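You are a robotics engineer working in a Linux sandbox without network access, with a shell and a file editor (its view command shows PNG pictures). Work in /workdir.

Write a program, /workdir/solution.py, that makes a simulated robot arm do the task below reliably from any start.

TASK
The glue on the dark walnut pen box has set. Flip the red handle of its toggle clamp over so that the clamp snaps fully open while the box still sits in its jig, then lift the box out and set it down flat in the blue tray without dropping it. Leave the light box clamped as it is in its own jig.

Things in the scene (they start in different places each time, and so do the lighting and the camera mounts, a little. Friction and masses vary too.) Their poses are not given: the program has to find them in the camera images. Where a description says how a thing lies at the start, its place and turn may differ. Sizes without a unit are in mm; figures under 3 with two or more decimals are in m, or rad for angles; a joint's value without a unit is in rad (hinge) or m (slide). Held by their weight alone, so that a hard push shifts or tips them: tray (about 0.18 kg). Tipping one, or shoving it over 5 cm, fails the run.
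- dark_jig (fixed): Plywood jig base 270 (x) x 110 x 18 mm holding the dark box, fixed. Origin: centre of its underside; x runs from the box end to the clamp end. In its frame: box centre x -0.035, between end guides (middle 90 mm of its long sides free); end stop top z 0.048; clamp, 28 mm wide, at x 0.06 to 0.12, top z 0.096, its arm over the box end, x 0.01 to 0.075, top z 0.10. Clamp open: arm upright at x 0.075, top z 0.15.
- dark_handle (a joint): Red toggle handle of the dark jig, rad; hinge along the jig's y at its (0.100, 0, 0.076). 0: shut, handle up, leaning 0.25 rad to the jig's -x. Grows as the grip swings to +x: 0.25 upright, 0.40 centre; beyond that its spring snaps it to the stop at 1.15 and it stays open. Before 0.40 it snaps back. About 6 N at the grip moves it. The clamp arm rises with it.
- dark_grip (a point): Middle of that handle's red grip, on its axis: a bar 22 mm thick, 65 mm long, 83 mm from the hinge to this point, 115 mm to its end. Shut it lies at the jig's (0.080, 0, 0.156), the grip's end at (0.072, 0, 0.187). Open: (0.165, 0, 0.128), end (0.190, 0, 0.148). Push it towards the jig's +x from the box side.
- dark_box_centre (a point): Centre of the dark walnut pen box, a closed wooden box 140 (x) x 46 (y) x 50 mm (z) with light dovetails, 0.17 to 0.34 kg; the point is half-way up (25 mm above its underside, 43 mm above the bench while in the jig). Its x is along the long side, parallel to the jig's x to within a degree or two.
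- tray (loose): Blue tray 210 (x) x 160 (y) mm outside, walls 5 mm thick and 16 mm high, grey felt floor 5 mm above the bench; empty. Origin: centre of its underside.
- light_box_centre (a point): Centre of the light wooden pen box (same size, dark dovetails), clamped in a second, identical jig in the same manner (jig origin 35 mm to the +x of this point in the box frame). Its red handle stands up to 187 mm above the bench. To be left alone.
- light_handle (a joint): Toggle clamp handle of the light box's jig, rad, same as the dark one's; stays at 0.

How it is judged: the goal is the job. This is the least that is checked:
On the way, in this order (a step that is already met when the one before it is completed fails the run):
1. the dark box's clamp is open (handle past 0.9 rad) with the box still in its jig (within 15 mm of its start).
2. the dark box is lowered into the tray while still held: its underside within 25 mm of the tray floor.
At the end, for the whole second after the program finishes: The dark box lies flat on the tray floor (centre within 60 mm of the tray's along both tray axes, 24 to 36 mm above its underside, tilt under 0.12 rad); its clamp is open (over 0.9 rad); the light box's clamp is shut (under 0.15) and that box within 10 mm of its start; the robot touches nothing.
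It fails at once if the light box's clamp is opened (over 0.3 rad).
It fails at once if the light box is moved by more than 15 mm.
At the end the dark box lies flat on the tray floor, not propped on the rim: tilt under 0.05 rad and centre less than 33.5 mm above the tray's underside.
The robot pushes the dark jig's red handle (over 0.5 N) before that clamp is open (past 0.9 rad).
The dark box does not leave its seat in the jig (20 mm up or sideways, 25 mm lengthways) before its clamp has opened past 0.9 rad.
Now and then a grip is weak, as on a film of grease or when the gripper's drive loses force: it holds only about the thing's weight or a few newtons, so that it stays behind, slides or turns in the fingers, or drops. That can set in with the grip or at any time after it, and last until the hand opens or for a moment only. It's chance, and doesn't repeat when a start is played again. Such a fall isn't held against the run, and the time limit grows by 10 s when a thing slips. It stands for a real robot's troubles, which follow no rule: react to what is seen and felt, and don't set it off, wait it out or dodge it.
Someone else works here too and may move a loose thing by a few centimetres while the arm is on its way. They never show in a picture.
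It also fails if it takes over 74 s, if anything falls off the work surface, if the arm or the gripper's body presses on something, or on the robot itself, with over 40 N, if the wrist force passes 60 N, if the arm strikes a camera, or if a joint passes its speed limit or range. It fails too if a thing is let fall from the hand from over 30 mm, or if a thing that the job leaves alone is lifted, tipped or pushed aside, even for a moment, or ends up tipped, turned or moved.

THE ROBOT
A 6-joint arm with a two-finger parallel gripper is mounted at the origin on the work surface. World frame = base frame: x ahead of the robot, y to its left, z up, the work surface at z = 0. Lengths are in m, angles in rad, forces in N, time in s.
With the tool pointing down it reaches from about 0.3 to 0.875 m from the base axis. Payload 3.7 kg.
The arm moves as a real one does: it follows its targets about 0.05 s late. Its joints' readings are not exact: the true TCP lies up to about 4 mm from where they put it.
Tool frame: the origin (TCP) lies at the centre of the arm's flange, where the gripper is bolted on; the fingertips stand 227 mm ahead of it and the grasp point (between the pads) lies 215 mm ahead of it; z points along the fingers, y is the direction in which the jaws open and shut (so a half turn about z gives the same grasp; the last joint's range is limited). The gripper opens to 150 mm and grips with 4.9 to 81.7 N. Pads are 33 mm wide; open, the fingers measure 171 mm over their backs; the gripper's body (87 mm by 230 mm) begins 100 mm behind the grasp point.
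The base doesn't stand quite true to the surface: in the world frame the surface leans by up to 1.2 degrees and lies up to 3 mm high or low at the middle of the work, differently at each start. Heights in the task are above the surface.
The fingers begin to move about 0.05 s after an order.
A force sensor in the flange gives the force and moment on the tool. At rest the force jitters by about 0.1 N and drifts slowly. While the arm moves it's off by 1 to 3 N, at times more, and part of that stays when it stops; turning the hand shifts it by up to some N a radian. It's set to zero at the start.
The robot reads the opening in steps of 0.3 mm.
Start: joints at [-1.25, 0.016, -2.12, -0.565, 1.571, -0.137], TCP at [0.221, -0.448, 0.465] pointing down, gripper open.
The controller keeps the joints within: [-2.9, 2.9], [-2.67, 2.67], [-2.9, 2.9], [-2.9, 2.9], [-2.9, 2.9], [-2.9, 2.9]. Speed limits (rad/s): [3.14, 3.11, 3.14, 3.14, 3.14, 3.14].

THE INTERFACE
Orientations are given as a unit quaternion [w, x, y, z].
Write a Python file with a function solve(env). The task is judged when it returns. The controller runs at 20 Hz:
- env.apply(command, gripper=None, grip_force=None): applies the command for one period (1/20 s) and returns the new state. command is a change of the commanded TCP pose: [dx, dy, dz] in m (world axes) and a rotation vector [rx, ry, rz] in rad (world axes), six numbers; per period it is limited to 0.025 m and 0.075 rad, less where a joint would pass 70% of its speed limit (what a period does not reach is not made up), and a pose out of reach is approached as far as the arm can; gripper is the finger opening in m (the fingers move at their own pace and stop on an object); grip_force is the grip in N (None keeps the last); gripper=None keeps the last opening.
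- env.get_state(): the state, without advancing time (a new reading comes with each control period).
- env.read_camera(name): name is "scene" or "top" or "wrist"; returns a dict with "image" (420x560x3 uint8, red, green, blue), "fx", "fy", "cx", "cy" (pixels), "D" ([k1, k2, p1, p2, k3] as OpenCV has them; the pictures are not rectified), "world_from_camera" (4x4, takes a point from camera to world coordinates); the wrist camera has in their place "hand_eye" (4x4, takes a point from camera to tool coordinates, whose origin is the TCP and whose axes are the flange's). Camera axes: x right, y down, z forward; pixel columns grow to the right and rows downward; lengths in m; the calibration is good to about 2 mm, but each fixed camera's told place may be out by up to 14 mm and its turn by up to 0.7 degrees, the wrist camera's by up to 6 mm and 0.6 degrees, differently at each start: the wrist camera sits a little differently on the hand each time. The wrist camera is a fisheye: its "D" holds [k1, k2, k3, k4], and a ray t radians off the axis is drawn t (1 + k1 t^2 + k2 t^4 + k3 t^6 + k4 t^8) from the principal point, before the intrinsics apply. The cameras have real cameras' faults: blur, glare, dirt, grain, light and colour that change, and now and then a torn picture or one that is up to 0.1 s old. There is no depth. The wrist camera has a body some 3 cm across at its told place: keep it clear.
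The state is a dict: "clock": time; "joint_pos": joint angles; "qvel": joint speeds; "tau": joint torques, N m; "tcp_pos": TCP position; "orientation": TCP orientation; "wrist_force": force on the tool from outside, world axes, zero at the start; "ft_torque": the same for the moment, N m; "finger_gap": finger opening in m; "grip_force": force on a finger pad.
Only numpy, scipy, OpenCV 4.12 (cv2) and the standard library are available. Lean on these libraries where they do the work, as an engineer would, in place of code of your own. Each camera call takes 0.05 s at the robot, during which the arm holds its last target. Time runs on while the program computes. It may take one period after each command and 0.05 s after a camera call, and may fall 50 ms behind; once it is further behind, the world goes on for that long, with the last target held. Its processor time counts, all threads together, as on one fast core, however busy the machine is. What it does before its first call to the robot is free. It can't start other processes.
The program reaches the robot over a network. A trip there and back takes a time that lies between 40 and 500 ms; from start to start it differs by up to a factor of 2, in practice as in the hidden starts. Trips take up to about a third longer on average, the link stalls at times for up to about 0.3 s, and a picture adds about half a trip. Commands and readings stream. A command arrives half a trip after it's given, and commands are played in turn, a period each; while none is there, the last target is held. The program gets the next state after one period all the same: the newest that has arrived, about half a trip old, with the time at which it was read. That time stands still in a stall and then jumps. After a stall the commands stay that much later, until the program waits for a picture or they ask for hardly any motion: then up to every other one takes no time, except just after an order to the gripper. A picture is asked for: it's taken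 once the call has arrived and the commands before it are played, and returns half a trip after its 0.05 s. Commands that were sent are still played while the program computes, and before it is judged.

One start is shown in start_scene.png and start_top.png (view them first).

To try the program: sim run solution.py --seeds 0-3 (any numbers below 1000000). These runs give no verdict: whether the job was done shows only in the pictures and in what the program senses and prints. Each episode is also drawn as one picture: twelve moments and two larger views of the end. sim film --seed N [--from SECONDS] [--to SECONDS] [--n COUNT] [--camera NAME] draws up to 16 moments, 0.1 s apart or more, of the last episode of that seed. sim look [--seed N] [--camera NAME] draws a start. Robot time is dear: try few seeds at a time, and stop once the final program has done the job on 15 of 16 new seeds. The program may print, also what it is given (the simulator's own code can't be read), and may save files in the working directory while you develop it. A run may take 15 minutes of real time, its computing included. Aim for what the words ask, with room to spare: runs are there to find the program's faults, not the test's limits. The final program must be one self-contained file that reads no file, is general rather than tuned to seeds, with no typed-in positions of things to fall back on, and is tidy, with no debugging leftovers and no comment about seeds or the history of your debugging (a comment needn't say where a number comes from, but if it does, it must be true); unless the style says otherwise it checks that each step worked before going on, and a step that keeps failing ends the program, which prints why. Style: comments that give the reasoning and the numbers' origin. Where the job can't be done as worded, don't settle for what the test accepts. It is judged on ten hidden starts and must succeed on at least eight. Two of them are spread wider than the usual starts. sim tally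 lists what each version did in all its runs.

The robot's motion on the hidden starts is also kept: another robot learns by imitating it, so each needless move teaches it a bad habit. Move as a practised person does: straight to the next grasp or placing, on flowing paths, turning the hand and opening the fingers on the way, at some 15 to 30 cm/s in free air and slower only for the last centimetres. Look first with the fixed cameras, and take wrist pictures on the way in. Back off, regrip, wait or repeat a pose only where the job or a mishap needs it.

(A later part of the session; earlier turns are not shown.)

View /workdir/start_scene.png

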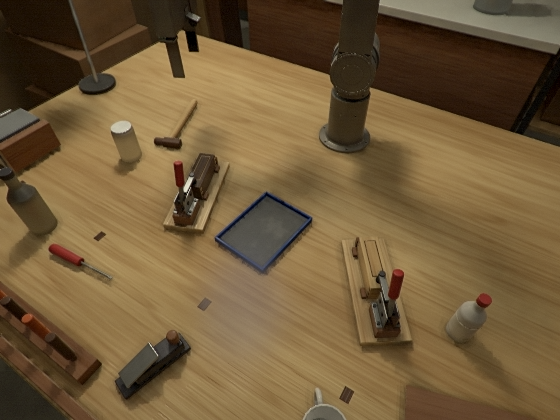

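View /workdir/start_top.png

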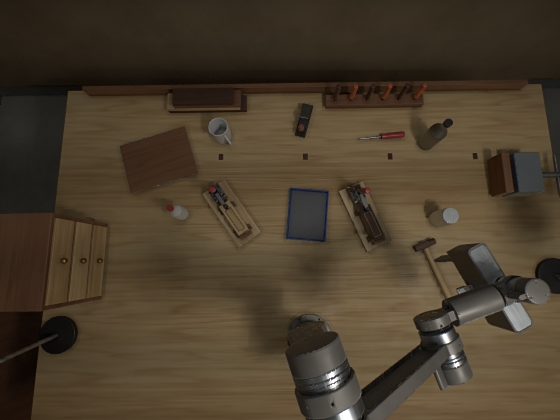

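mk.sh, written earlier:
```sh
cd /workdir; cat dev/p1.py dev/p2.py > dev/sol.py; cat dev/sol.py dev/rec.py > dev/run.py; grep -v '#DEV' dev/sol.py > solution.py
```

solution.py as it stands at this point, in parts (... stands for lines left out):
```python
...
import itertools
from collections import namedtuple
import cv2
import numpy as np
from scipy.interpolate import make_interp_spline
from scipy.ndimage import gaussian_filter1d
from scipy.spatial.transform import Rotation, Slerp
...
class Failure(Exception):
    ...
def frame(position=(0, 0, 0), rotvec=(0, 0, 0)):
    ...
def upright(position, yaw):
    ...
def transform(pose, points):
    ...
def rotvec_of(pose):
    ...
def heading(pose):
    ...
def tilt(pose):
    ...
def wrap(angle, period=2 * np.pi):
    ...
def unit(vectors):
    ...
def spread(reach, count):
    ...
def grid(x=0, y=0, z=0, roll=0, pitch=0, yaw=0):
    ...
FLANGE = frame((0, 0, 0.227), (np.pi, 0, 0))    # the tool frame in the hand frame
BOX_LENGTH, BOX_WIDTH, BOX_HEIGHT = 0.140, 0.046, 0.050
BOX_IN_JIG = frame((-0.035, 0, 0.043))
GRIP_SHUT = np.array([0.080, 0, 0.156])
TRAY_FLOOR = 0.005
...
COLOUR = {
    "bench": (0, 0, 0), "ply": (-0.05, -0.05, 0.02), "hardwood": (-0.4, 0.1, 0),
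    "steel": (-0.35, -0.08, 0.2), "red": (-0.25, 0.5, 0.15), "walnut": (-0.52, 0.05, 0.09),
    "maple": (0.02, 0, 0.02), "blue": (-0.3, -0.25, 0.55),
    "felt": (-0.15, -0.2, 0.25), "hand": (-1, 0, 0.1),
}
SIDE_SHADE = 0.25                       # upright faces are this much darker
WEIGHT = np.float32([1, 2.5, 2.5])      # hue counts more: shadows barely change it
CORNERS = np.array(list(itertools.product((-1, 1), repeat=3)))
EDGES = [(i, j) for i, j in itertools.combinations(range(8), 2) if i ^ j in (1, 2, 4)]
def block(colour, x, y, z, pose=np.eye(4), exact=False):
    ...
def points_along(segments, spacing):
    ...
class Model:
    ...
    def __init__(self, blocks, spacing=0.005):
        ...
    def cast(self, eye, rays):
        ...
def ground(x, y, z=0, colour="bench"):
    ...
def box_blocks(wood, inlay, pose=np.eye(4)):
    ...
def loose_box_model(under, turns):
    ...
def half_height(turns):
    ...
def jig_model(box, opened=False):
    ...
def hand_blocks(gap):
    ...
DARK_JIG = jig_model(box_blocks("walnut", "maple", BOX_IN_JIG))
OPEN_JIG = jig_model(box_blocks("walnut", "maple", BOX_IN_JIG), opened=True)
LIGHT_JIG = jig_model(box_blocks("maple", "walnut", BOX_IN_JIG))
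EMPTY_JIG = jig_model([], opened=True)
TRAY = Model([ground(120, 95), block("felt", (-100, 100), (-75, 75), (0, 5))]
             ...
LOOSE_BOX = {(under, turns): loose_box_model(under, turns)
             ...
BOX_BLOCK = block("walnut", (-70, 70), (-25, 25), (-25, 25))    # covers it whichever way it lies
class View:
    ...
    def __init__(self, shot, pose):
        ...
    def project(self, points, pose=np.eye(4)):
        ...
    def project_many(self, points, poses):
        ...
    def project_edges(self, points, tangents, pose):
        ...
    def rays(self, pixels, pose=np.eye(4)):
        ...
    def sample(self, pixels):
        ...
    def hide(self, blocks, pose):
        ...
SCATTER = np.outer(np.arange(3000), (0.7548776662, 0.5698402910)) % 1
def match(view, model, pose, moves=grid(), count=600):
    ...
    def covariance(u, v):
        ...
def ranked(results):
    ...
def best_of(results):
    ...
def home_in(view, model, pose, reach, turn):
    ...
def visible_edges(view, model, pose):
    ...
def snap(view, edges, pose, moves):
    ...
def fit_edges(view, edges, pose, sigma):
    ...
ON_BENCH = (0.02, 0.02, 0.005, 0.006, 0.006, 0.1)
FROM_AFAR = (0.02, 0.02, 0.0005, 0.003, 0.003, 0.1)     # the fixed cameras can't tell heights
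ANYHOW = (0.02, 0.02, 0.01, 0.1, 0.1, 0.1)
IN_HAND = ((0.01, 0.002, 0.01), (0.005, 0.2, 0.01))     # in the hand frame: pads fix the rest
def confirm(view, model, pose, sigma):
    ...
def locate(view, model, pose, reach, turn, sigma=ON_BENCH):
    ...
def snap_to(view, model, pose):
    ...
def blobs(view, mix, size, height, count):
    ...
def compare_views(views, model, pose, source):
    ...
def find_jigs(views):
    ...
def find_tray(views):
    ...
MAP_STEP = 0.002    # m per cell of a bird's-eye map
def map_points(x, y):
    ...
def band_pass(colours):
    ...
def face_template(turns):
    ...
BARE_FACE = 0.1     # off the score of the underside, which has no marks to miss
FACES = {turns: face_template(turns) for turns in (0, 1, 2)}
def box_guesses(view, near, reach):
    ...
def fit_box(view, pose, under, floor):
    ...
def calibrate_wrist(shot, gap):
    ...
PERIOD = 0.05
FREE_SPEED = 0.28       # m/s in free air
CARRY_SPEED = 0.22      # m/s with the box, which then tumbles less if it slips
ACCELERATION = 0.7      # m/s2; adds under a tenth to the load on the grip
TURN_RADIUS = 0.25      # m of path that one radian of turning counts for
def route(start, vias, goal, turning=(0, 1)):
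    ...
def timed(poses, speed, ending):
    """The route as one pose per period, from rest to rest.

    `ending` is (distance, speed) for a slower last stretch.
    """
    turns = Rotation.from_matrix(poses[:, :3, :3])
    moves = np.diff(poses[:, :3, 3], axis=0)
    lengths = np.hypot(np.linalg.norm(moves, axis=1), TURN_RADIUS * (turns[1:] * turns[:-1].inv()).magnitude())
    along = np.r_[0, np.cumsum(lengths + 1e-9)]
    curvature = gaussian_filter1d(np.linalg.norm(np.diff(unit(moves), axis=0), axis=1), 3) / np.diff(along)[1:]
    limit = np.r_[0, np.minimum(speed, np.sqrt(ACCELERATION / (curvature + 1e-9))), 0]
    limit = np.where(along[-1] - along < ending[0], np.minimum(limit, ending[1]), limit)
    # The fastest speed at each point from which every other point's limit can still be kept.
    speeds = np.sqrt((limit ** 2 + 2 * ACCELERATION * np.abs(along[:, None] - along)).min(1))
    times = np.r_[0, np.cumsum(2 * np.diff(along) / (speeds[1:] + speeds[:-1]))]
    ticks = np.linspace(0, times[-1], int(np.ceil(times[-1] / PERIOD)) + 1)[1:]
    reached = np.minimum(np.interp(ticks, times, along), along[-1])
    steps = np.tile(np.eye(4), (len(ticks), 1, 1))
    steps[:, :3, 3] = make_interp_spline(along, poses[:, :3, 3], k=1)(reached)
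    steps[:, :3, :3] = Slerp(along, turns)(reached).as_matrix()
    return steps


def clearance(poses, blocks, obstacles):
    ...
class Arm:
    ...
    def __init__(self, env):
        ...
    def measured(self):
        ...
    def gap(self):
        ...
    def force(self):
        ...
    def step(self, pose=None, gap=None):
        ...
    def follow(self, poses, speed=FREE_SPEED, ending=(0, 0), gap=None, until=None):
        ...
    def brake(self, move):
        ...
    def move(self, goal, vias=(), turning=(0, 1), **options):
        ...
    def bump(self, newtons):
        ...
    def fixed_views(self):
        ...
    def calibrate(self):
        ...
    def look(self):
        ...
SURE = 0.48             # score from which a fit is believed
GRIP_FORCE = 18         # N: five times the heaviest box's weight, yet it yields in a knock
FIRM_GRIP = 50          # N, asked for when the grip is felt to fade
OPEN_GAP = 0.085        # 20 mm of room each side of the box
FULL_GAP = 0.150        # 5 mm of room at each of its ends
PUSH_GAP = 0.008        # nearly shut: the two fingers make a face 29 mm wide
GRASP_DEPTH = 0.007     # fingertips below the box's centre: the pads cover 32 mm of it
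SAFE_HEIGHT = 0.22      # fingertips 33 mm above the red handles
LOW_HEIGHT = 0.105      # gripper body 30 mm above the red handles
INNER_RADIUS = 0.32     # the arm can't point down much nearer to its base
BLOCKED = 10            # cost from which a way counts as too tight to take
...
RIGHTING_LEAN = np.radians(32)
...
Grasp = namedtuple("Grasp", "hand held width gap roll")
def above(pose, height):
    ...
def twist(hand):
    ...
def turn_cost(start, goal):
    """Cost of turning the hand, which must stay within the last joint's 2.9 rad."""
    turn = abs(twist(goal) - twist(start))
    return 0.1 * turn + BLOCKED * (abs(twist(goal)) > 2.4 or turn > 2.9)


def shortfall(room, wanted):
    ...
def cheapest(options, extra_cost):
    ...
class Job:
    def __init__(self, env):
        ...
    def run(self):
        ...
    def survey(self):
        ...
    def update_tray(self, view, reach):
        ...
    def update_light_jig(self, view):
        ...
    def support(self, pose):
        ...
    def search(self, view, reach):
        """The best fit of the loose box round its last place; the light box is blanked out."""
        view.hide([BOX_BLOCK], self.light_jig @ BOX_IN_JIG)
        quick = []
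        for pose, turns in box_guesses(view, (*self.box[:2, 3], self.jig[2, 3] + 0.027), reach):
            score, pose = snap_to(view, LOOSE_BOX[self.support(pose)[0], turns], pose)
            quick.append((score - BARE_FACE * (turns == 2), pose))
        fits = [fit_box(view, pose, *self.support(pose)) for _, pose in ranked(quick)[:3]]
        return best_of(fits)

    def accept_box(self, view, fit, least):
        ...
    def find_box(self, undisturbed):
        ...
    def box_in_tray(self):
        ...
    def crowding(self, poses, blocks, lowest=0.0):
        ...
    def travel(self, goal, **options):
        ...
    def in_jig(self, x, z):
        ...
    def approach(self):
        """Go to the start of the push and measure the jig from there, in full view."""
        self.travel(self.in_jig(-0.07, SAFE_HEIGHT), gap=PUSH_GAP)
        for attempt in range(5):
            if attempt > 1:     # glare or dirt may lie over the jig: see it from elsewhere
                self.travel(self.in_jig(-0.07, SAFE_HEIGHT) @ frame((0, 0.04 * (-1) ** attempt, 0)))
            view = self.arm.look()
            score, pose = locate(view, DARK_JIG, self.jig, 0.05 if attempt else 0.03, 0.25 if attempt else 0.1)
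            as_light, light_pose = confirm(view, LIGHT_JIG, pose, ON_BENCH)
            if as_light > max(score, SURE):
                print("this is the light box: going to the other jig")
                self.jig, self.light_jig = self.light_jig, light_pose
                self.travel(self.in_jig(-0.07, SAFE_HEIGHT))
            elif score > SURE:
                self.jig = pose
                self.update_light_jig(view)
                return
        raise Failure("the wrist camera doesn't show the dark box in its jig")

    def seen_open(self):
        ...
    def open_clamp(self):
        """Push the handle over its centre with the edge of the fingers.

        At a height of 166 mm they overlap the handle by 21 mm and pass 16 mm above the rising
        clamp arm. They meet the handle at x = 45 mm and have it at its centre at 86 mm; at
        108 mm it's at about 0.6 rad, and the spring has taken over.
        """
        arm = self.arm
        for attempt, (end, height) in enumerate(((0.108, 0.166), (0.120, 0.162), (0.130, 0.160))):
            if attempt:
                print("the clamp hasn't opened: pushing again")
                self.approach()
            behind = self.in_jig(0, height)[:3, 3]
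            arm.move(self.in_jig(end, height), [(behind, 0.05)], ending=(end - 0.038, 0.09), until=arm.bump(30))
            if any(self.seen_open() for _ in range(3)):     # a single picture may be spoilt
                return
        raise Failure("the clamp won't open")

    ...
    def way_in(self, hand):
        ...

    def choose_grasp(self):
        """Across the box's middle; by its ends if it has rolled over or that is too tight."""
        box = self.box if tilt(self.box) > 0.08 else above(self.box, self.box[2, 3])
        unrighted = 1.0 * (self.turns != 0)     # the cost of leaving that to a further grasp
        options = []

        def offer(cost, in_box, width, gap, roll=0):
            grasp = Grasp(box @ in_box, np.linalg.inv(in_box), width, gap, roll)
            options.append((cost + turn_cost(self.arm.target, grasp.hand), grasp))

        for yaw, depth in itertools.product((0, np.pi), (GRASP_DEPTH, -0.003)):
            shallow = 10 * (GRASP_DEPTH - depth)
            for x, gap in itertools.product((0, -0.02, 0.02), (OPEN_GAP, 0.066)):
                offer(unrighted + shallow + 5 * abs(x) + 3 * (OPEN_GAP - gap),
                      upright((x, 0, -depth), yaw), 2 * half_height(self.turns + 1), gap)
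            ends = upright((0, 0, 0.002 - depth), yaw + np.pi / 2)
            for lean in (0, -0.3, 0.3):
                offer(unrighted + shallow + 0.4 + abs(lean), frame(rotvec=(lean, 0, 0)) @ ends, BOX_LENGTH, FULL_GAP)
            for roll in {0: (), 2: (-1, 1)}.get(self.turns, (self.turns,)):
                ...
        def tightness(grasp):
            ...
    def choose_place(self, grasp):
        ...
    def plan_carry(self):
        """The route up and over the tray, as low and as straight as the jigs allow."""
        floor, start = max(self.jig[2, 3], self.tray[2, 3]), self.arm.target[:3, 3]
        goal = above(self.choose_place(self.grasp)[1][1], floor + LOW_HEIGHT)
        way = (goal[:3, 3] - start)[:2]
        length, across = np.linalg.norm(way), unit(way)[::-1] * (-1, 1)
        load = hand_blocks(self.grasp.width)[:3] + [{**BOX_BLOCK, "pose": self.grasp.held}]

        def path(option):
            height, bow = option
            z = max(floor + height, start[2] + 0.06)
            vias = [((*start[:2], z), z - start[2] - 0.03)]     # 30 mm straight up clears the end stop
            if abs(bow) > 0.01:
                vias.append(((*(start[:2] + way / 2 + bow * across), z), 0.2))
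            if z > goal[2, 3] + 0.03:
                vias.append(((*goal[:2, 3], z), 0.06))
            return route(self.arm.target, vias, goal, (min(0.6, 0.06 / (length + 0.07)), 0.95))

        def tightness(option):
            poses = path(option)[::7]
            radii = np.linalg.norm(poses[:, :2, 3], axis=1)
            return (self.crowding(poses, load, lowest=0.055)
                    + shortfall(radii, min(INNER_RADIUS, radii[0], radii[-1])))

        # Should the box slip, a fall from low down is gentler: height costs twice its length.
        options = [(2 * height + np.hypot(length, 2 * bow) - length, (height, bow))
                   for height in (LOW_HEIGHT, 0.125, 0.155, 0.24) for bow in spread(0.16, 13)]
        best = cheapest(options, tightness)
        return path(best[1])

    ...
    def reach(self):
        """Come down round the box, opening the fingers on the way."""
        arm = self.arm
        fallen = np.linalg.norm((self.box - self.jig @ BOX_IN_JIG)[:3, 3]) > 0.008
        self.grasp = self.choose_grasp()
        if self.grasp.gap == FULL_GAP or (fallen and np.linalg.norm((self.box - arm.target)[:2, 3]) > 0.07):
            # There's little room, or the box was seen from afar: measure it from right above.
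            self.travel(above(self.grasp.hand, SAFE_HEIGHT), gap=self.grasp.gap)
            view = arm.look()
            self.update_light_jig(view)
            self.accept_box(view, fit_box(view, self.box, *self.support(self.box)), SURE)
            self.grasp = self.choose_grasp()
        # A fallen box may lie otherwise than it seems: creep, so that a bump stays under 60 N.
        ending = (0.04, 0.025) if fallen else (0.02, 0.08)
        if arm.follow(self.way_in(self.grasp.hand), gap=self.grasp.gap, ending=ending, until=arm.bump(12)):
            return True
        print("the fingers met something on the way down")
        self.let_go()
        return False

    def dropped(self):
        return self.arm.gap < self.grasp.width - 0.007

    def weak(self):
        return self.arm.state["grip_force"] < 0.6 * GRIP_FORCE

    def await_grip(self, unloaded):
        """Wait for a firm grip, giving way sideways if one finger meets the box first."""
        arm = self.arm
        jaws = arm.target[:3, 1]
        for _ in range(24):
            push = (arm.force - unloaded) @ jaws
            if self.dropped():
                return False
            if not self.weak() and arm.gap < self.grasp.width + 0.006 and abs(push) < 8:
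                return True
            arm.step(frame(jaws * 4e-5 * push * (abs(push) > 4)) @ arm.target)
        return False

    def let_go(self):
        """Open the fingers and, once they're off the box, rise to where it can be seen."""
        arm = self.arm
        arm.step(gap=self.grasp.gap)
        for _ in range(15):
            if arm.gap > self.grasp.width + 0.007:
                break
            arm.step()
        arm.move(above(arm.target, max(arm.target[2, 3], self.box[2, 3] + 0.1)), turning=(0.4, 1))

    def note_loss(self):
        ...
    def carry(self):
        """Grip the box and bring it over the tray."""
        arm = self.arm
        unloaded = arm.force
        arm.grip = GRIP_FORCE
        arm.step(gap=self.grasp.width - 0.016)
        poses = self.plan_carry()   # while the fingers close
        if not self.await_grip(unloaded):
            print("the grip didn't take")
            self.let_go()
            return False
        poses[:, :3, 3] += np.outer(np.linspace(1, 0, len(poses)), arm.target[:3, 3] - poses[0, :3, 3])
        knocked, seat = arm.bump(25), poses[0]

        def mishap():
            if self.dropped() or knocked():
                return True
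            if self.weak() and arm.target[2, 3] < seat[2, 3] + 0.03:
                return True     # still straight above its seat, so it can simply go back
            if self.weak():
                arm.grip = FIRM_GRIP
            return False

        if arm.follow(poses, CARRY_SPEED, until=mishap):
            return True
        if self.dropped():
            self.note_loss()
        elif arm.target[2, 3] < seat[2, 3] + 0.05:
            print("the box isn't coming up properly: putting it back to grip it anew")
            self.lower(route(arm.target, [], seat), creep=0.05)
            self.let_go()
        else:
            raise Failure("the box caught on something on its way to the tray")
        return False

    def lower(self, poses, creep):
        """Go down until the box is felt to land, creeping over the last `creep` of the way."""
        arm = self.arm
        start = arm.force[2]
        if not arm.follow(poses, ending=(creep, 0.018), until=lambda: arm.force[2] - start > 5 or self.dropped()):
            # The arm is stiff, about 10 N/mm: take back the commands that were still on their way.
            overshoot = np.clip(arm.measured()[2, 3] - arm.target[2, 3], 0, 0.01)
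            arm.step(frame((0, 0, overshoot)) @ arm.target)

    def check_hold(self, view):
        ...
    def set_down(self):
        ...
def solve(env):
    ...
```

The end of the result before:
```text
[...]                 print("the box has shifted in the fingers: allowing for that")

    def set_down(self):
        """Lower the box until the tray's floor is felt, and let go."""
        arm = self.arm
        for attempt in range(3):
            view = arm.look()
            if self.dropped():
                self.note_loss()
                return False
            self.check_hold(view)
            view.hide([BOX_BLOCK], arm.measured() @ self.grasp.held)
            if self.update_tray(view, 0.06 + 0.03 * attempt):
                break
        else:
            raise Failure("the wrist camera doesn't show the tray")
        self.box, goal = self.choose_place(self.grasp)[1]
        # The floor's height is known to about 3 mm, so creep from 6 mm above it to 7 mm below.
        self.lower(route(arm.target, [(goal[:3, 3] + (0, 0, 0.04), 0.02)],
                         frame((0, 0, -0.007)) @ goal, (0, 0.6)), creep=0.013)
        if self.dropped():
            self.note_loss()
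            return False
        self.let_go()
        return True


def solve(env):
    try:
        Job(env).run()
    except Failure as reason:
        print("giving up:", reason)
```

```bash
cd /workdir; python3 - <<'E'
s=open('dev/p2.py').read()
def rep(a,b):
    global s
    assert a in s,a
    s=s.replace(a,b)
a=s.index('    def await_grip');b=s.index('    def let_go')
s=s[:a]+'''    def shut_fingers(self):
        self.arm.grip = GRIP_FORCE
        self.arm.step(gap=self.grasp.width - 0.016)

    def open_fingers(self):
        """Start opening, and return as soon as the pads are off the box."""
        self.arm.step(gap=self.grasp.gap)
        for _ in range(15):
            if self.arm.gap > self.grasp.width + 0.007:
                break
            self.arm.step()

    def grip_takes(self, unloaded):
        """Feel the fingers close, giving way sideways if one of them meets the box first."""
        arm = self.arm
        jaws, limp = arm.target[:3, 1], 0
        for _ in range(30):
            push = (arm.force - unloaded) @ jaws
            on_box = arm.gap < self.grasp.width + 0.006
            limp += on_box and self.weak()      # a sound grip is firm within two periods
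            if self.dropped() or limp > 8:
                return False
            if on_box and not self.weak() and abs(push) < 8:
                return True
            arm.step(frame(jaws * 4e-5 * push * (abs(push) > 4)) @ arm.target)
        return False

'''+s[b:]
rep('''        arm.step(gap=self.grasp.gap)
        for _ in range(15):
            if arm.gap > self.grasp.width + 0.007:
                break
            arm.step()
        arm.move(above''','''        self.open_fingers()
        arm.move(above''')
rep('"""Open the fingers and, once they\'re off the box, rise to where it can be seen."""','"""Release the box and rise to where it can be seen."""')
rep('''        arm.grip = GRIP_FORCE
        arm.step(gap=self.grasp.width - 0.016)
        poses = self.plan_carry()   # while the fingers close
        if not self.await_grip(unloaded):
            print("the grip didn't take")
''','''        self.shut_fingers()
        poses = self.plan_carry()   # while the fingers close
        gripped = self.grip_takes(unloaded)
        if not gripped and not self.dropped():
            print("the grip is weak: gripping again")
            self.open_fingers()
            self.shut_fingers()
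            gripped = self.grip_takes(unloaded)
        if not gripped:
            print("the grip didn't take")
''')
rep("        poses[:, :3, 3] += np.outer","        # Start from where giving way has left the hand.\n        poses[:, :3, 3] += np.outer")
rep('''creep, so that a bump stays under 60 N.
        ending = (0.04, 0.025)''','''creep, so that a bump is felt in time.
        ending = (0.035, 0.02)''')
rep("        best = cheapest(options, tightness)\n        print('carry',np.hstack(best))  #DEV\n        return path(best[1])","        return path(cheapest(options, tightness)[1])")
rep("        fits = [fit_box(view, pose, *self.support(pose)) for _, pose in ranked(quick)[:3]]\n        print('  fits',[(round(float(f[0]),2),f[2]) for f in fits])  #DEV\n        return best_of(fits)","        return best_of(fit_box(view, pose, *self.support(pose)) for _, pose in ranked(quick)[:3])")
rep('''    lengths = np.hypot(np.linalg.norm(moves, axis=1), TURN_RADIUS * (turns[1:] * turns[:-1].inv()).magnitude())
''','''    angles = (turns[1:] * turns[:-1].inv()).magnitude()
    lengths = np.hypot(np.linalg.norm(moves, axis=1), TURN_RADIUS * angles)
''')
rep('''    curvature = gaussian_filter1d(np.linalg.norm(np.diff(unit(moves), axis=0), axis=1), 3) / np.diff(along)[1:]
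''','''    bends = np.linalg.norm(np.diff(unit(moves), axis=0), axis=1)
    curvature = gaussian_filter1d(bends, 3) / np.diff(along)[1:]
''')
rep('''            score, pose = locate(view, DARK_JIG, self.jig, 0.05 if attempt else 0.03, 0.25 if attempt else 0.1)
''','''            reach, turn = (0.05, 0.25) if attempt else (0.03, 0.1)
            score, pose = locate(view, DARK_JIG, self.jig, reach, turn)
''')
rep('''[(behind, 0.05)], ending=(end - 0.038, 0.09), until=arm.bump(30))''','''[(behind, 0.05)],
                     ending=(end - 0.038, 0.09), until=arm.bump(30))''')
rep('''abs(lean), frame(rotvec=(lean, 0, 0)) @ ends,''','''abs(lean),
                      frame(rotvec=(lean, 0, 0)) @ ends,''')
rep('''        if not arm.follow(poses, ending=(creep, 0.018), until=lambda''','''        if not arm.follow(poses, ending=(creep, 0.018),
                          until=lambda''')
rep('''        def offer(cost''','''        # Costs are in metres of detour; each departure from the plain grasp has its price.
        def offer(cost''')
rep("    return 0.1 * turn + BLOCKED * (abs(twist(goal)) > 2.4 or turn > 2.9)","    return 0.1 * turn + BLOCKED * (abs(twist(goal)) > 2.4 or turn > 2.9)")
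open('dev/p2.py','w').write(s)
E
sh dev/mk.sh; awk 'length>110' solution.py; sed -n '1,/^# -* motion/p' solution.py
```

```text
"""Unclamp the walnut pen box and set it down in the blue tray.

Vision: jig, tray and box are modelled as coloured blocks. A model is found by correlating
its rendering with a picture, and then pulled onto the picture's edges. The fixed cameras
say roughly where things are; wrist pictures, taken where the hand slows down anyway, give
the millimetres and confirm each step.

Motion: poses are 4x4 matrices. The "hand" frame lies between the fingertips, with z up the
fingers, the jaws along y and the wrist camera on the +x side. Lengths are in m, except the
spans given to block(), which are in mm.
"""
import itertools
from collections import namedtuple

import cv2
import numpy as np
from scipy.interpolate import make_interp_spline
from scipy.ndimage import gaussian_filter1d
from scipy.spatial.transform import Rotation, Slerp

cv2.setNumThreads(1)    # all threads' time counts, so more of them gain nothing


class Failure(Exception):
    """A step kept failing; the message says which."""


# ---------------------------------------------------------------- geometry

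def frame(position=(0, 0, 0), rotvec=(0, 0, 0)):
    pose = np.eye(4)
    pose[:3, :3] = cv2.Rodrigues(np.array(rotvec, float))[0]
    pose[:3, 3] = position
    return pose


def upright(position, yaw):
    return frame(position, (0, 0, yaw))


def transform(pose, points):
    return np.asarray(points) @ pose[:3, :3].T + pose[:3, 3]


def rotvec_of(pose):
    return Rotation.from_matrix(pose[:3, :3]).as_rotvec()


def heading(pose):
    return np.arctan2(pose[1, 0], pose[0, 0])


def tilt(pose):
    return np.arccos(np.clip(pose[2, 2], -1, 1))


def wrap(angle, period=2 * np.pi):
    return (angle + period / 2) % period - period / 2


def unit(vectors):
    return vectors / (np.linalg.norm(vectors, axis=-1, keepdims=True) + 1e-9)


def spread(reach, count):
    return np.linspace(-reach, reach, count)


def grid(x=0, y=0, z=0, roll=0, pitch=0, yaw=0):
    """Every combination of the given shifts and turns, as a stack of poses."""
    values = np.stack(np.meshgrid(x, y, z, roll, pitch, yaw), -1).reshape(-1, 6).astype(float)
    moves = np.tile(np.eye(4), (len(values), 1, 1))
    moves[:, :3, 3] = values[:, :3]
    moves[:, :3, :3] = Rotation.from_euler("xyz", values[:, 3:]).as_matrix()
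    return moves


# ---------------------------------------------------------------- models

# From the task's description.
FLANGE = frame((0, 0, 0.227), (np.pi, 0, 0))    # the tool frame in the hand frame
BOX_LENGTH, BOX_WIDTH, BOX_HEIGHT = 0.140, 0.046, 0.050
BOX_IN_JIG = frame((-0.035, 0, 0.043))
GRIP_SHUT = np.array([0.080, 0, 0.156])
TRAY_FLOOR = 0.005

# Colours as (log brightness, log red/green, log blue/green) less the bench's, which makes
# them independent of the light. Rounded from averages over practice pictures.
COLOUR = {
    "bench": (0, 0, 0), "ply": (-0.05, -0.05, 0.02), "hardwood": (-0.4, 0.1, 0),
    "steel": (-0.35, -0.08, 0.2), "red": (-0.25, 0.5, 0.15), "walnut": (-0.52, 0.05, 0.09),
    "maple": (0.02, 0, 0.02), "blue": (-0.3, -0.25, 0.55),
    "felt": (-0.15, -0.2, 0.25), "hand": (-1, 0, 0.1),
}
SIDE_SHADE = 0.25                       # upright faces are this much darker
WEIGHT = np.float32([1, 2.5, 2.5])      # hue counts more: shadows barely change it
CORNERS = np.array(list(itertools.product((-1, 1), repeat=3)))
EDGES = [(i, j) for i, j in itertools.combinations(range(8), 2) if i ^ j in (1, 2, 4)]


def block(colour, x, y, z, pose=np.eye(4), exact=False):
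    """A cuboid spanning x, y, z (mm) in the frame `pose`. Only exact ones' edges are fitted."""
    spans = np.array([x, y, z]) / 1000
    return {"pose": pose @ frame(spans.mean(1)), "half": np.ptp(spans, axis=1) / 2,
            "colour": COLOUR[colour], "exact": exact}


def points_along(segments, spacing):
    """Points along line segments, and the segment's direction at each."""
    points, tangents = [], []
    for a, b in np.array(segments):
        count = int(np.linalg.norm(b - a) / spacing)
        points += list(np.linspace(a, b, count + 2)[1:-1])
        tangents += [unit(b - a)] * count
    return np.array(points), np.array(tangents)


class Model:
    """A rigid thing made of blocks."""

    def __init__(self, blocks, spacing=0.005):
        self.poses = np.array([b["pose"] for b in blocks])
        self.halves = np.array([b["half"] for b in blocks])
        self.colours = np.float32([b["colour"] for b in blocks])
        self.corners = np.array([transform(b["pose"], CORNERS * b["half"]) for b in blocks])
        self.edges = points_along([(c[i], c[j]) for b, c in zip(blocks, self.corners)
                                   if b["exact"] for i, j in EDGES], spacing)
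        # Points to keep clear of; the first block is only background.
        points = np.vstack([*self.corners[1:], points_along(
            [(c[i], c[j]) for c in self.corners[1:] for i, j in EDGES], 0.012)[0]])
        self.outline = points[np.unique(np.round(points / 0.008), axis=0, return_index=True)[1]]

    def cast(self, eye, rays):
        """Depth (inf for a miss) and colour of what each ray meets first: the slab test."""
        turns = self.poses[:, :3, :3].transpose(0, 2, 1)
        start = np.float32(turns @ (eye - self.poses[:, :3, 3])[..., None])
        inverse = 1 / (np.float32(turns) @ np.float32(rays.T) + 1e-12)
        middle, reach = -start * inverse, np.float32(self.halves[..., None]) * np.abs(inverse)
        entries = middle - reach
        entry = entries.max(1)
        entry[(entry > (middle + reach).min(1)) | (entry < 0)] = np.inf
        hit, every = entry.argmin(0), np.arange(len(rays))
        depth, colour = entry[hit, every], self.colours[hit]
        face = entries[hit, :, every].argmax(1)
        colour[:, 0] -= SIDE_SHADE * (np.abs(self.poses[hit, 2, face]) < 0.7)
        colour[np.isinf(depth)] = 0
        return depth, colour


def ground(x, y, z=0, colour="bench"):
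    """A patch of background round a thing, so that its outline counts in the match."""
    return block(colour, (-x, x), (-y, y), (z - 1, z))


def box_blocks(wood, inlay, pose=np.eye(4)):
    """The pen box about its centre, with the line inlaid in its lid as it looks in pictures."""
    lines = [((-59, 43), (y - 1.4, y + 1.4)) for y in (-13, 13)]
    lines += [((x - 1.4, x + 1.4), (-13, 13)) for x in (-58, 42)]
    return ([block(wood, (-70, 70), (-23, 23), (-25, 25), pose, True)]
            + [block(inlay, x, y, (25, 25.1), pose, True) for x, y in lines])


def loose_box_model(under, turns):
    """The walnut box on bench or felt, `turns` quarter turns about its length from lid up.

    Its frame is that of the way it lies: z goes through whichever face is up. The dovetails,
    measured in pictures, sit 1.5 mm towards the underside and so tell where the lid is.
    """
    pose = frame(rotvec=(turns * np.pi / 2, 0, 0))
    dovetails = [block("maple", x, y, (z - 4, z + 4), pose, True) for x in ((-70, -60.5), (60.5, 70))
                 for y in ((-23.1, -23), (23, 23.1)) for z in (-16, -1.5, 13)]
    return Model([ground(90, 45, -25, under), *box_blocks("walnut", "maple", pose), *dovetails], 0.003)


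def half_height(turns):
    return (BOX_WIDTH if turns % 2 else BOX_HEIGHT) / 2


def jig_model(box, opened=False):
    """The jig as described in the task; riser, foot and guides are sized from pictures."""
    handle = frame((0.100, 0, 0.076), (0, 1.15 * opened - 0.25, 0))
    arm = frame((0.075, 0, 0.086), (0, np.pi / 2 * opened, 0))
    guides = [block("hardwood", x, y, (18, 28))
              for x in ((-105, -80), (10, 35)) for y in ((-33, -24), (24, 33))]
    return Model([ground(155, 75),
                  block("ply", (-135, 135), (-55, 55), (0, 18), exact=True),
                  block("hardwood", (59, 127), (-25, 25), (18, 44), exact=True),
                  block("steel", (60, 120), (-23, 23), (44, 47)),
                  block("steel", (60, 120), (-14, 14), (47, 96)),
                  block("steel", (-65, 0), (-6, 6), (0, 14), arm),
                  block("red", (-10, 10), (-10, 10), (50, 115), handle),
                  block("hardwood", (-116, -105), (-23, 23), (18, 48)),
                  *guides, *box])


def hand_blocks(gap):
    """Fingers, gripper body and so on in the hand frame, with the jaws `gap` apart."""
    inner = gap * 500
    return [block("hand", (-17, 17), (inner, inner + 11), (0, 112)),
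            block("hand", (-17, 17), (-inner - 11, -inner), (0, 112)),
            block("hand", (-44, 44), (-115, 115), (112, 227)),
            block("hand", (55, 97), (-20, 20), (187, 227)),     # the wrist camera
            block("hand", (-45, 45), (-45, 45), (227, 330))]    # the wrist


DARK_JIG = jig_model(box_blocks("walnut", "maple", BOX_IN_JIG))
OPEN_JIG = jig_model(box_blocks("walnut", "maple", BOX_IN_JIG), opened=True)
LIGHT_JIG = jig_model(box_blocks("maple", "walnut", BOX_IN_JIG))
EMPTY_JIG = jig_model([], opened=True)
TRAY = Model([ground(120, 95), block("felt", (-100, 100), (-75, 75), (0, 5))]
             + [block("blue", x, (-80, 80), (0, 16), exact=True) for x in ((-105, -100), (100, 105))]
             + [block("blue", (-100, 100), y, (0, 16), exact=True) for y in ((-80, -75), (75, 80))])
LOOSE_BOX = {(under, turns): loose_box_model(under, turns)
             for under in ("bench", "felt") for turns in (0, 1, -1, 2)}
BOX_BLOCK = block("walnut", (-70, 70), (-25, 25), (-25, 25))    # covers it whichever way it lies


# ---------------------------------------------------------------- vision

class View:
    """A picture, rectified to a pinhole camera and converted to the models' colour space."""

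    def __init__(self, shot, pose):
        K = np.array([[shot["fx"], 0, shot["cx"]], [0, shot["fy"], shot["cy"]], [0, 0, 1]])
        D = np.array(shot["D"], float)
        if "hand_eye" in shot:
            # 57 degrees to each side, and down to where the gripper's body blocks the view.
            self.K = np.array([[260.0, 0, 400], [0, 260, 300], [0, 0, 1]])
            maps = cv2.fisheye.initUndistortRectifyMap(K, D, np.eye(3), self.K, (800, 420), cv2.CV_16SC2)
        else:
            self.K = K
            maps = cv2.initUndistortRectifyMap(K, D, None, K, shot["image"].shape[1::-1], cv2.CV_16SC2)
        image = cv2.GaussianBlur(np.float32(shot["image"]), (0, 0), 0.7)
        # The offset keeps the logarithm from blowing up the grain in dark places.
        logs = cv2.log(image + np.float32(0.15 * image[::8, ::8].mean() + 2))
        colours = cv2.transform(logs, np.float32([[0.33, 0.34, 0.33], [1, -1, 0], [0, -1, 1]]))
        self.image = cv2.remap(colours, *maps, cv2.INTER_LINEAR, borderMode=cv2.BORDER_REPLICATE)
        self.clear = cv2.remap(np.ones(image.shape[:2], np.uint8), *maps, cv2.INTER_NEAREST)
        self.pose = np.array(pose, float)

    def project(self, points, pose=np.eye(4)):
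        p = transform(np.linalg.solve(self.pose, pose), points) @ self.K.T
        return p[..., :2] / np.maximum(p[..., 2:], 1e-3)

    def project_many(self, points, poses):
        """The points' pixels for each of a stack of poses."""
        matrices = np.float32(self.K @ np.linalg.inv(self.pose)[:3] @ poses)
        p = matrices @ np.float32(np.c_[points, np.ones(len(points))].T)
        return (p[:, :2] / np.maximum(p[:, 2:], 1e-3)).transpose(0, 2, 1)

    def project_edges(self, points, tangents, pose):
        """Pixels of edge points, and the edges' normals in the picture."""
        pixels = self.project(points, pose)
        along = unit(self.project(points + 0.001 * tangents, pose) - pixels)
        return pixels, along[:, ::-1] * (-1, 1)

    def rays(self, pixels, pose=np.eye(4)):
        """The camera's place and the pixels' directions, in the frame `pose`."""
        camera = np.linalg.solve(pose, self.pose)
        rays = np.c_[pixels, np.ones(len(pixels))] @ np.linalg.inv(self.K).T
        return camera[:3, 3], unit(rays @ camera[:3, :3].T)

    def sample(self, pixels):
        """Colours at a 2-D array of pixels, and whether the view is clear there."""
        pixels = np.float32(pixels)
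        return (cv2.remap(self.image, pixels, None, cv2.INTER_LINEAR, borderMode=cv2.BORDER_REPLICATE),
                cv2.remap(self.clear, pixels, None, cv2.INTER_NEAREST))

    def hide(self, blocks, pose):
        """Mark what these blocks cover, with 2 mm to spare, as not to be used."""
        for b in blocks:
            pixels = self.project(CORNERS * (b["half"] + 0.002), pose @ b["pose"])
            cv2.fillConvexPoly(self.clear, cv2.convexHull(np.int32(np.clip(pixels, -2e4, 2e4))), 0)


# Evenly scattered points in the unit square (the R2 sequence).
SCATTER = np.outer(np.arange(3000), (0.7548776662, 0.5698402910)) % 1


def match(view, model, pose, moves=grid(), count=600):
    """The best correlation of model and picture over the poses `pose @ moves`, and that pose."""
    outline = np.float32(view.project(model.corners.reshape(-1, 3), pose))
    a, b, _, d = cv2.boxPoints(cv2.minAreaRect(outline))
    eye, rays = view.rays(a + SCATTER[:count] @ np.array([b - a, d - a]), pose)
    depth, expected = model.cast(eye, rays)
    hit = np.isfinite(depth)
    if hit.sum() < 20:
        return 0.0, pose
    points, expected, poses = eye + rays[hit] * depth[hit, None], expected[hit], pose @ moves
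    seen, clear = view.sample(view.project_many(points, poses))
    clear = np.float32(clear[:, None])
    used = clear.sum(2) + 1e-3

    def covariance(u, v):
        return ((clear @ (u * v))[:, 0] - (clear @ u)[:, 0] * (clear @ v)[:, 0] / used) @ WEIGHT ** 2

    seen = seen - seen[0].mean(0)
    scores = covariance(seen, expected) / np.sqrt(
        np.maximum(covariance(seen, seen) * covariance(expected, expected), 1e-3))
    scores *= np.minimum(1, used[:, 0] / (0.35 * len(points)))    # a sliver proves little
    return float(scores.max()), poses[scores.argmax()]


def ranked(results):
    return sorted(results, key=lambda result: -result[0])


def best_of(results):
    return ranked(results)[0]


def home_in(view, model, pose, reach, turn):
    """Search the model's own plane, within `reach` and `turn`, on ever finer grids."""
    while True:
        shifts = spread(reach, max(5, 2 * round(reach / 0.008) + 1))
        score, pose = match(view, model, pose, grid(shifts, shifts, yaw=spread(turn, 5)))
        if reach < 0.004:
            return score, pose
        reach, turn = min(reach / 2.5, 0.008), turn / 2.5


def visible_edges(view, model, pose):
    """Points on the edges that are in sight, their directions and the colour steps across them."""
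    points, tangents = model.edges
    pixels, normals = view.project_edges(points, tangents, pose)
    eye, rays = view.rays(np.vstack([pixels - 0.7 * normals, pixels + 0.7 * normals]), pose)
    depth, colour = model.cast(eye, rays)
    steps = colour[len(points):] - colour[:len(points)]
    shown = ((depth.reshape(2, -1).min(0) > np.linalg.norm(points - eye, axis=1) - 0.005)
             & (np.linalg.norm(steps * WEIGHT, axis=1) > 0.15))
    return points[shown], tangents[shown], steps[shown]


def snap(view, edges, pose, moves):
    """Of the poses `pose @ moves`, the one with the most edge points on a step of the right kind."""
    points, tangents, steps = edges
    if len(points) < 12:
        return pose
    across = np.float32(1.2 * view.project_edges(points, tangents, pose)[1])
    pixels = view.project_many(points, pose @ moves)
    (inner, clear), (outer, _) = view.sample(pixels - across), view.sample(pixels + across)
    contrast = np.einsum("mnc,nc->mn", outer - inner, np.float32(unit(steps * WEIGHT) * WEIGHT))
    return pose @ moves[(np.tanh(4 * contrast) * clear).sum(1).argmax()]


def fit_edges(view, edges, pose, sigma):
    """Pull edge points onto the picture's edges by robust Gauss-Newton steps.

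    `sigma` is how far the pose may be out along and about its axes. Returns the pose and the
    share of the points that then lie on an edge.
    """
    points, tangents, steps = edges
    guess, prior = pose, 1 / np.square(sigma)
    if len(points) < 12:
        return guess, 0.0
    for span in (4, 3, 2, 2):       # pixels searched to each side
        pixels, normals = view.project_edges(points, tangents, pose)
        offsets = np.arange(-span - 1, span + 1.1, 0.5)
        seen, clear = view.sample(pixels[:, None] + offsets[:, None] * normals[:, None])
        # Blur is symmetric in brightness, not in its logarithm.
        seen[..., 0] = np.exp(seen[..., 0] - seen[..., 0].mean(1, keepdims=True))
        slope = np.einsum("nkc,nc->nk", seen[:, 3:] - seen[:, :-3], unit(steps * WEIGHT) * WEIGHT)
        k = slope[:, 1:-1].argmax(1) + 1
        before, peak, after = (slope[np.arange(len(k)), k + i] for i in (-1, 0, 1))
        good = clear.all(1) & (peak > np.maximum(np.maximum(before, after), 0.04))
        if good.sum() < 12:
            return guess, 0.0
        vertex = 0.25 * (before - after) / np.minimum(before - 2 * peak + after, -1e-6)
        error = (offsets[k] + 0.75 + vertex)[good]
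        J = np.stack([((view.project(points, pose @ frame(d[:3], d[3:])) - pixels) * normals).sum(1)
                      for d in 1e-4 * np.eye(6)], 1)[good] / 1e-4
        moved = np.linalg.solve(guess, pose)
        moved, step = np.r_[moved[:3, 3], rotvec_of(moved)], np.zeros(6)
        for scale in (3, 1.5, 0.8, 0.6):
            weight = np.minimum(2 * peak[good], 0.5) / (1 + ((error - J @ step) / scale) ** 2)
            step = np.linalg.solve(J.T * weight @ J + np.diag(prior), J.T * weight @ error - prior * moved)
        pose = pose @ frame(step[:3], step[3:])
    # Hidden points are excused, but no more than four in ten.
    return pose, (np.abs(error - J @ step) < 0.8).sum() / max(clear.all(1).sum(), 0.6 * len(points))


# How far a guessed pose may be out (x, y, z, roll, pitch, yaw).
ON_BENCH = (0.02, 0.02, 0.005, 0.006, 0.006, 0.1)
FROM_AFAR = (0.02, 0.02, 0.0005, 0.003, 0.003, 0.1)     # the fixed cameras can't tell heights
ANYHOW = (0.02, 0.02, 0.01, 0.1, 0.1, 0.1)
IN_HAND = ((0.01, 0.002, 0.01), (0.005, 0.2, 0.01))     # in the hand frame: pads fix the rest


def confirm(view, model, pose, sigma):
    """Fit a close guess: (score, pose), the score being half colours and half edges.

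    In practice pictures true fits score about 0.55 to 0.8, and clutter under 0.45.
    """
    for _ in range(2):
        pose, support = fit_edges(view, visible_edges(view, model, pose), pose, sigma)
    return (match(view, model, pose, count=1000)[0] + support) / 2, pose


def locate(view, model, pose, reach, turn, sigma=ON_BENCH):
    """Find a thing near where it's expected: (score, pose)."""
    return confirm(view, model, home_in(view, model, pose, reach, turn)[1], sigma)


def snap_to(view, model, pose):
    """Find a thing within 1 cm of where it's expected, by its edges: (score, pose)."""
    moves = grid(spread(0.009, 7), spread(0.006, 7), yaw=spread(0.05, 3))
    return confirm(view, model, snap(view, visible_edges(view, model, pose), pose, moves), ON_BENCH)


def blobs(view, mix, size, height, count):
    """Where, at `height`, the strongest blobs of a colour lie within the arm's reach."""
    channel = view.image @ np.float32(mix)
    strength = cv2.GaussianBlur(channel, (0, 0), size) - cv2.blur(channel, (int(20 * size),) * 2)
    peaks = np.argwhere(strength == cv2.dilate(strength, np.ones((31, 31))))
    found = []
    for row, col in sorted(peaks, key=lambda peak: -strength[tuple(peak)]):
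        top, left = max(row - 40, 0), max(col - 40, 0)
        strong = strength[top:row + 41, left:col + 41] >= 0.6 * strength[row, col]
        labels = cv2.connectedComponents(np.uint8(strong))[1]
        centre = np.argwhere(labels == labels[row - top, col - left]).mean(0) + (top, left)
        eye, (ray,) = view.rays(centre[None, ::-1])
        point = eye + ray * (height - eye[2]) / ray[2]
        if point[0] > 0 and 0.25 < np.hypot(*point[:2]) < 0.95:
            found.append(point)
        if len(found) == count:
            break
    return found


def compare_views(views, model, pose, source):
    """Score a guess from the view `source` in all fixed views, and average their poses.

    The cameras' mounting errors let them disagree by about 35 mm. A view spoilt by glare
    or darkness scores low and so has little say in the pose.
    """
    scores, poses = zip(*(locate(view, model, pose, 0.003 if view is source else 0.035, 0.04, FROM_AFAR)
                          for view in views))
    say = np.maximum(scores, 0.01) ** 4
    position = np.average([p[:3, 3] for p in poses], axis=0, weights=say)
    turn = np.average([wrap(heading(p) - heading(pose)) for p in poses], weights=say)
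    return (max(scores) + np.mean(scores)) / 2, upright(position, heading(pose) + turn)


def find_jigs(views):
    """Try a jig at every turn under each red blob: (dark score, pose), (light score, pose)."""
    darks, lights = [], []
    wiggle = grid(spread(0.006, 3), spread(0.006, 3), yaw=spread(0.09, 3))
    for view in views:
        grips = blobs(view, (0, 1, 0.3), 1.5, GRIP_SHUT[2], 5)
        for model, results in ((DARK_JIG, darks), (LIGHT_JIG, lights)):
            fits = []
            for grip in grips:
                # A shadow can pass for the box, so the edges decide among the best few turns.
                guesses = [match(view, model, upright(grip, yaw) @ frame(-GRIP_SHUT), wiggle, 300)
                           for yaw in np.radians(np.arange(0, 360, 15))]
                fits += [best_of(confirm(view, model, pose, FROM_AFAR)
                                 for _, pose in ranked(guesses)[:4])]
            results += [compare_views(views, model, pose, view) for _, pose in ranked(fits)[:3]]
    pairs = [(dark, light) for dark in darks for light in lights
             if np.linalg.norm(dark[1][:2, 3] - light[1][:2, 3]) > 0.11]    # a jig's width
    return max(pairs, key=lambda pair: pair[0][0] + pair[1][0], default=((0, None), (0, None)))


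def find_tray(views):
    """Try the tray at every turn on each blue blob: (score, pose)."""
    results = [(0, None)]
    wiggle = grid(spread(0.032, 9), spread(0.032, 9))
    for view in views:
        guesses = [match(view, TRAY, upright(centre, yaw), wiggle, 250)
                   for centre in blobs(view, (0, -1, 1), 10, 0, 3)
                   for yaw in np.radians(np.arange(-90, 90, 15))]
        if guesses:
            pose = home_in(view, TRAY, best_of(guesses)[1], 0.012, 0.15)[1]
            results.append(compare_views(views, TRAY, pose, view))
    return best_of(results)


MAP_STEP = 0.002    # m per cell of a bird's-eye map


def map_points(x, y):
    """The cells of a level map that reaches x and y from its centre."""
    xs, ys = (np.arange(-n, n + 1) * MAP_STEP for n in (round(x / MAP_STEP), round(y / MAP_STEP)))
    return np.stack(np.meshgrid(xs, ys, 0), -1)[:, :, 0]


def band_pass(colours):
    """Brightness at two scales: outlines and marks, and patches the size of the box."""
    light = cv2.GaussianBlur(np.float32(colours[..., 0]), (0, 0), 0.8)
    return np.dstack([np.tanh(5 * (light - cv2.GaussianBlur(light, (0, 0), 3))),
                      np.tanh(2 * (light - cv2.blur(light, (51, 51)))) / 2])


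def face_template(turns):
    """The box's upper face from straight above, with a little bench round it."""
    cells, eye = map_points(0.1, 0.05), np.array([0, 0, 10.0])
    colours = LOOSE_BOX["bench", turns].cast(eye, unit(cells.reshape(-1, 3) - eye))[1]
    face = band_pass(colours.reshape(cells.shape))[10:-10, 11:-11]
    return face / np.linalg.norm(face)


BARE_FACE = 0.1     # off the score of the underside, which has no marks to miss
FACES = {turns: face_template(turns) for turns in (0, 1, 2)}


def box_guesses(view, near, reach):
    """The likeliest (level pose, turns) of the loose box within about `reach` of `near`."""
    cells = map_points(reach + 0.08, reach + 0.03)
    height, width, _ = FACES[0].shape
    guesses = []
    for yaw in np.radians(np.arange(0, 180, 7.5)):
        plane = upright(near, yaw)
        seen, clear = view.sample(view.project(cells + (0, 0, 0.024), plane))
        chart = band_pass(seen) * cv2.erode(clear, np.ones((5, 5)))[..., None]
        # Normalised by the contrast under the template, with a floor so bare bench scores low.
        power = cv2.blur((chart ** 2).sum(2), (width, height))
        contrast = np.sqrt(power[height // 2:-(height // 2), width // 2:-(width // 2)] + 0.01)
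        for turns, flip in ((0, 0), (0, np.pi), (1, 0), (2, 0)):    # only the lid is lopsided
            face = cv2.flip(FACES[turns], 1) if flip else FACES[turns]
            _, score, _, (col, row) = cv2.minMaxLoc(cv2.matchTemplate(chart, face, cv2.TM_CCORR) / contrast)
            guesses.append((score, plane @ upright(cells[row + height // 2, col + width // 2], flip), turns))
    return [guess[1:] for guess in ranked(guesses)[:40]]


def fit_box(view, pose, under, floor):
    """Fit the loose box, which may lie raised, propped or rolled over: (score, pose, turns).

    `floor` is the height of what it would lie on if it lay flat.
    """
    eye = view.pose[:3, 3]
    flat = eye + (pose[:3, 3] - eye) * (floor + 0.024 - eye[2]) / (pose[2, 3] - eye[2])
    flat = upright(flat, heading(pose))
    slides = grid(spread(0.012, 9), spread(0.008, 9), yaw=spread(0.09, 7))
    # Raising it along the line of sight keeps it in place in the picture.
    sight = unit(eye - flat[:3, 3])
    tilts = grid(spread(0.003, 3), spread(0.004, 5), roll=spread(0.36, 5), pitch=spread(0.3, 3))
    fits = []
    for turns, yaw in ((0, 0), (0, np.pi), (1, 0), (-1, 0), (2, 0)):
        model, flip = LOOSE_BOX[under, turns], upright((0, 0, 0), yaw)
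        edges = visible_edges(view, model, flat @ flip)
        level = snap(view, edges, flat @ flip, slides)
        props = np.vstack([frame(sight @ level[:3, :3] * rise) @ tilts for rise in (0.008, 0.025, 0.05)])
        propped = pose @ flip if tilt(pose) > 0.08 else snap(view, edges, level, props)
        propped = snap(view, visible_edges(view, model, propped), propped, slides)
        # Lying flat is by far the likeliest, so a propped fit has to be clearly better.
        for start, sigma, doubt in ((level, ON_BENCH, 0), (propped, ANYHOW, 0.05)):
            score, fit = confirm(view, model, start, sigma)
            if fit[2, 3] > floor + 0.012:
                fits.append((score - doubt - BARE_FACE * (turns == 2), fit, turns))
    return best_of(fits or [(0, pose, 0)])


def calibrate_wrist(shot, gap):
    """The wrist camera's true pose in the hand frame, from where it sees the open fingers.

    Its told mount may be 6 mm out, more than the box's play between its guides. The fingers'
    outline is taken from the average of practice pictures.
    """
    camera = FLANGE @ np.array(shot["hand_eye"])
    view = View(shot, camera)
    segments = []
    for side in (-1, 1):
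        pad, back = side * gap / 2, side * (gap / 2 + 0.0105)
        outline = [[(0.013, pad, 0.003), (-0.012, pad, 0.003)],
                   [(-0.0142, pad, 0.006), (-0.0142, pad, 0.06)],
                   [(0.0175, back, 0.09), (0.0162, back, 0.003)]]
        segments += [segment[::-side] for segment in outline]
    points, tangents = points_along(segments, 0.002)
    edges = points, tangents, np.tile((1.0, 0, 0), (len(points), 1))    # dark inside, bright outside
    guess = snap(view, edges, np.eye(4), grid(spread(0.009, 13), spread(0.009, 13), spread(0.008, 5)))
    hand, support = fit_edges(view, edges, guess, np.full(6, 0.004))
    return np.linalg.solve(hand, camera) if support > 0.6 else None


# ---------------------------------------------------------------- motion
```

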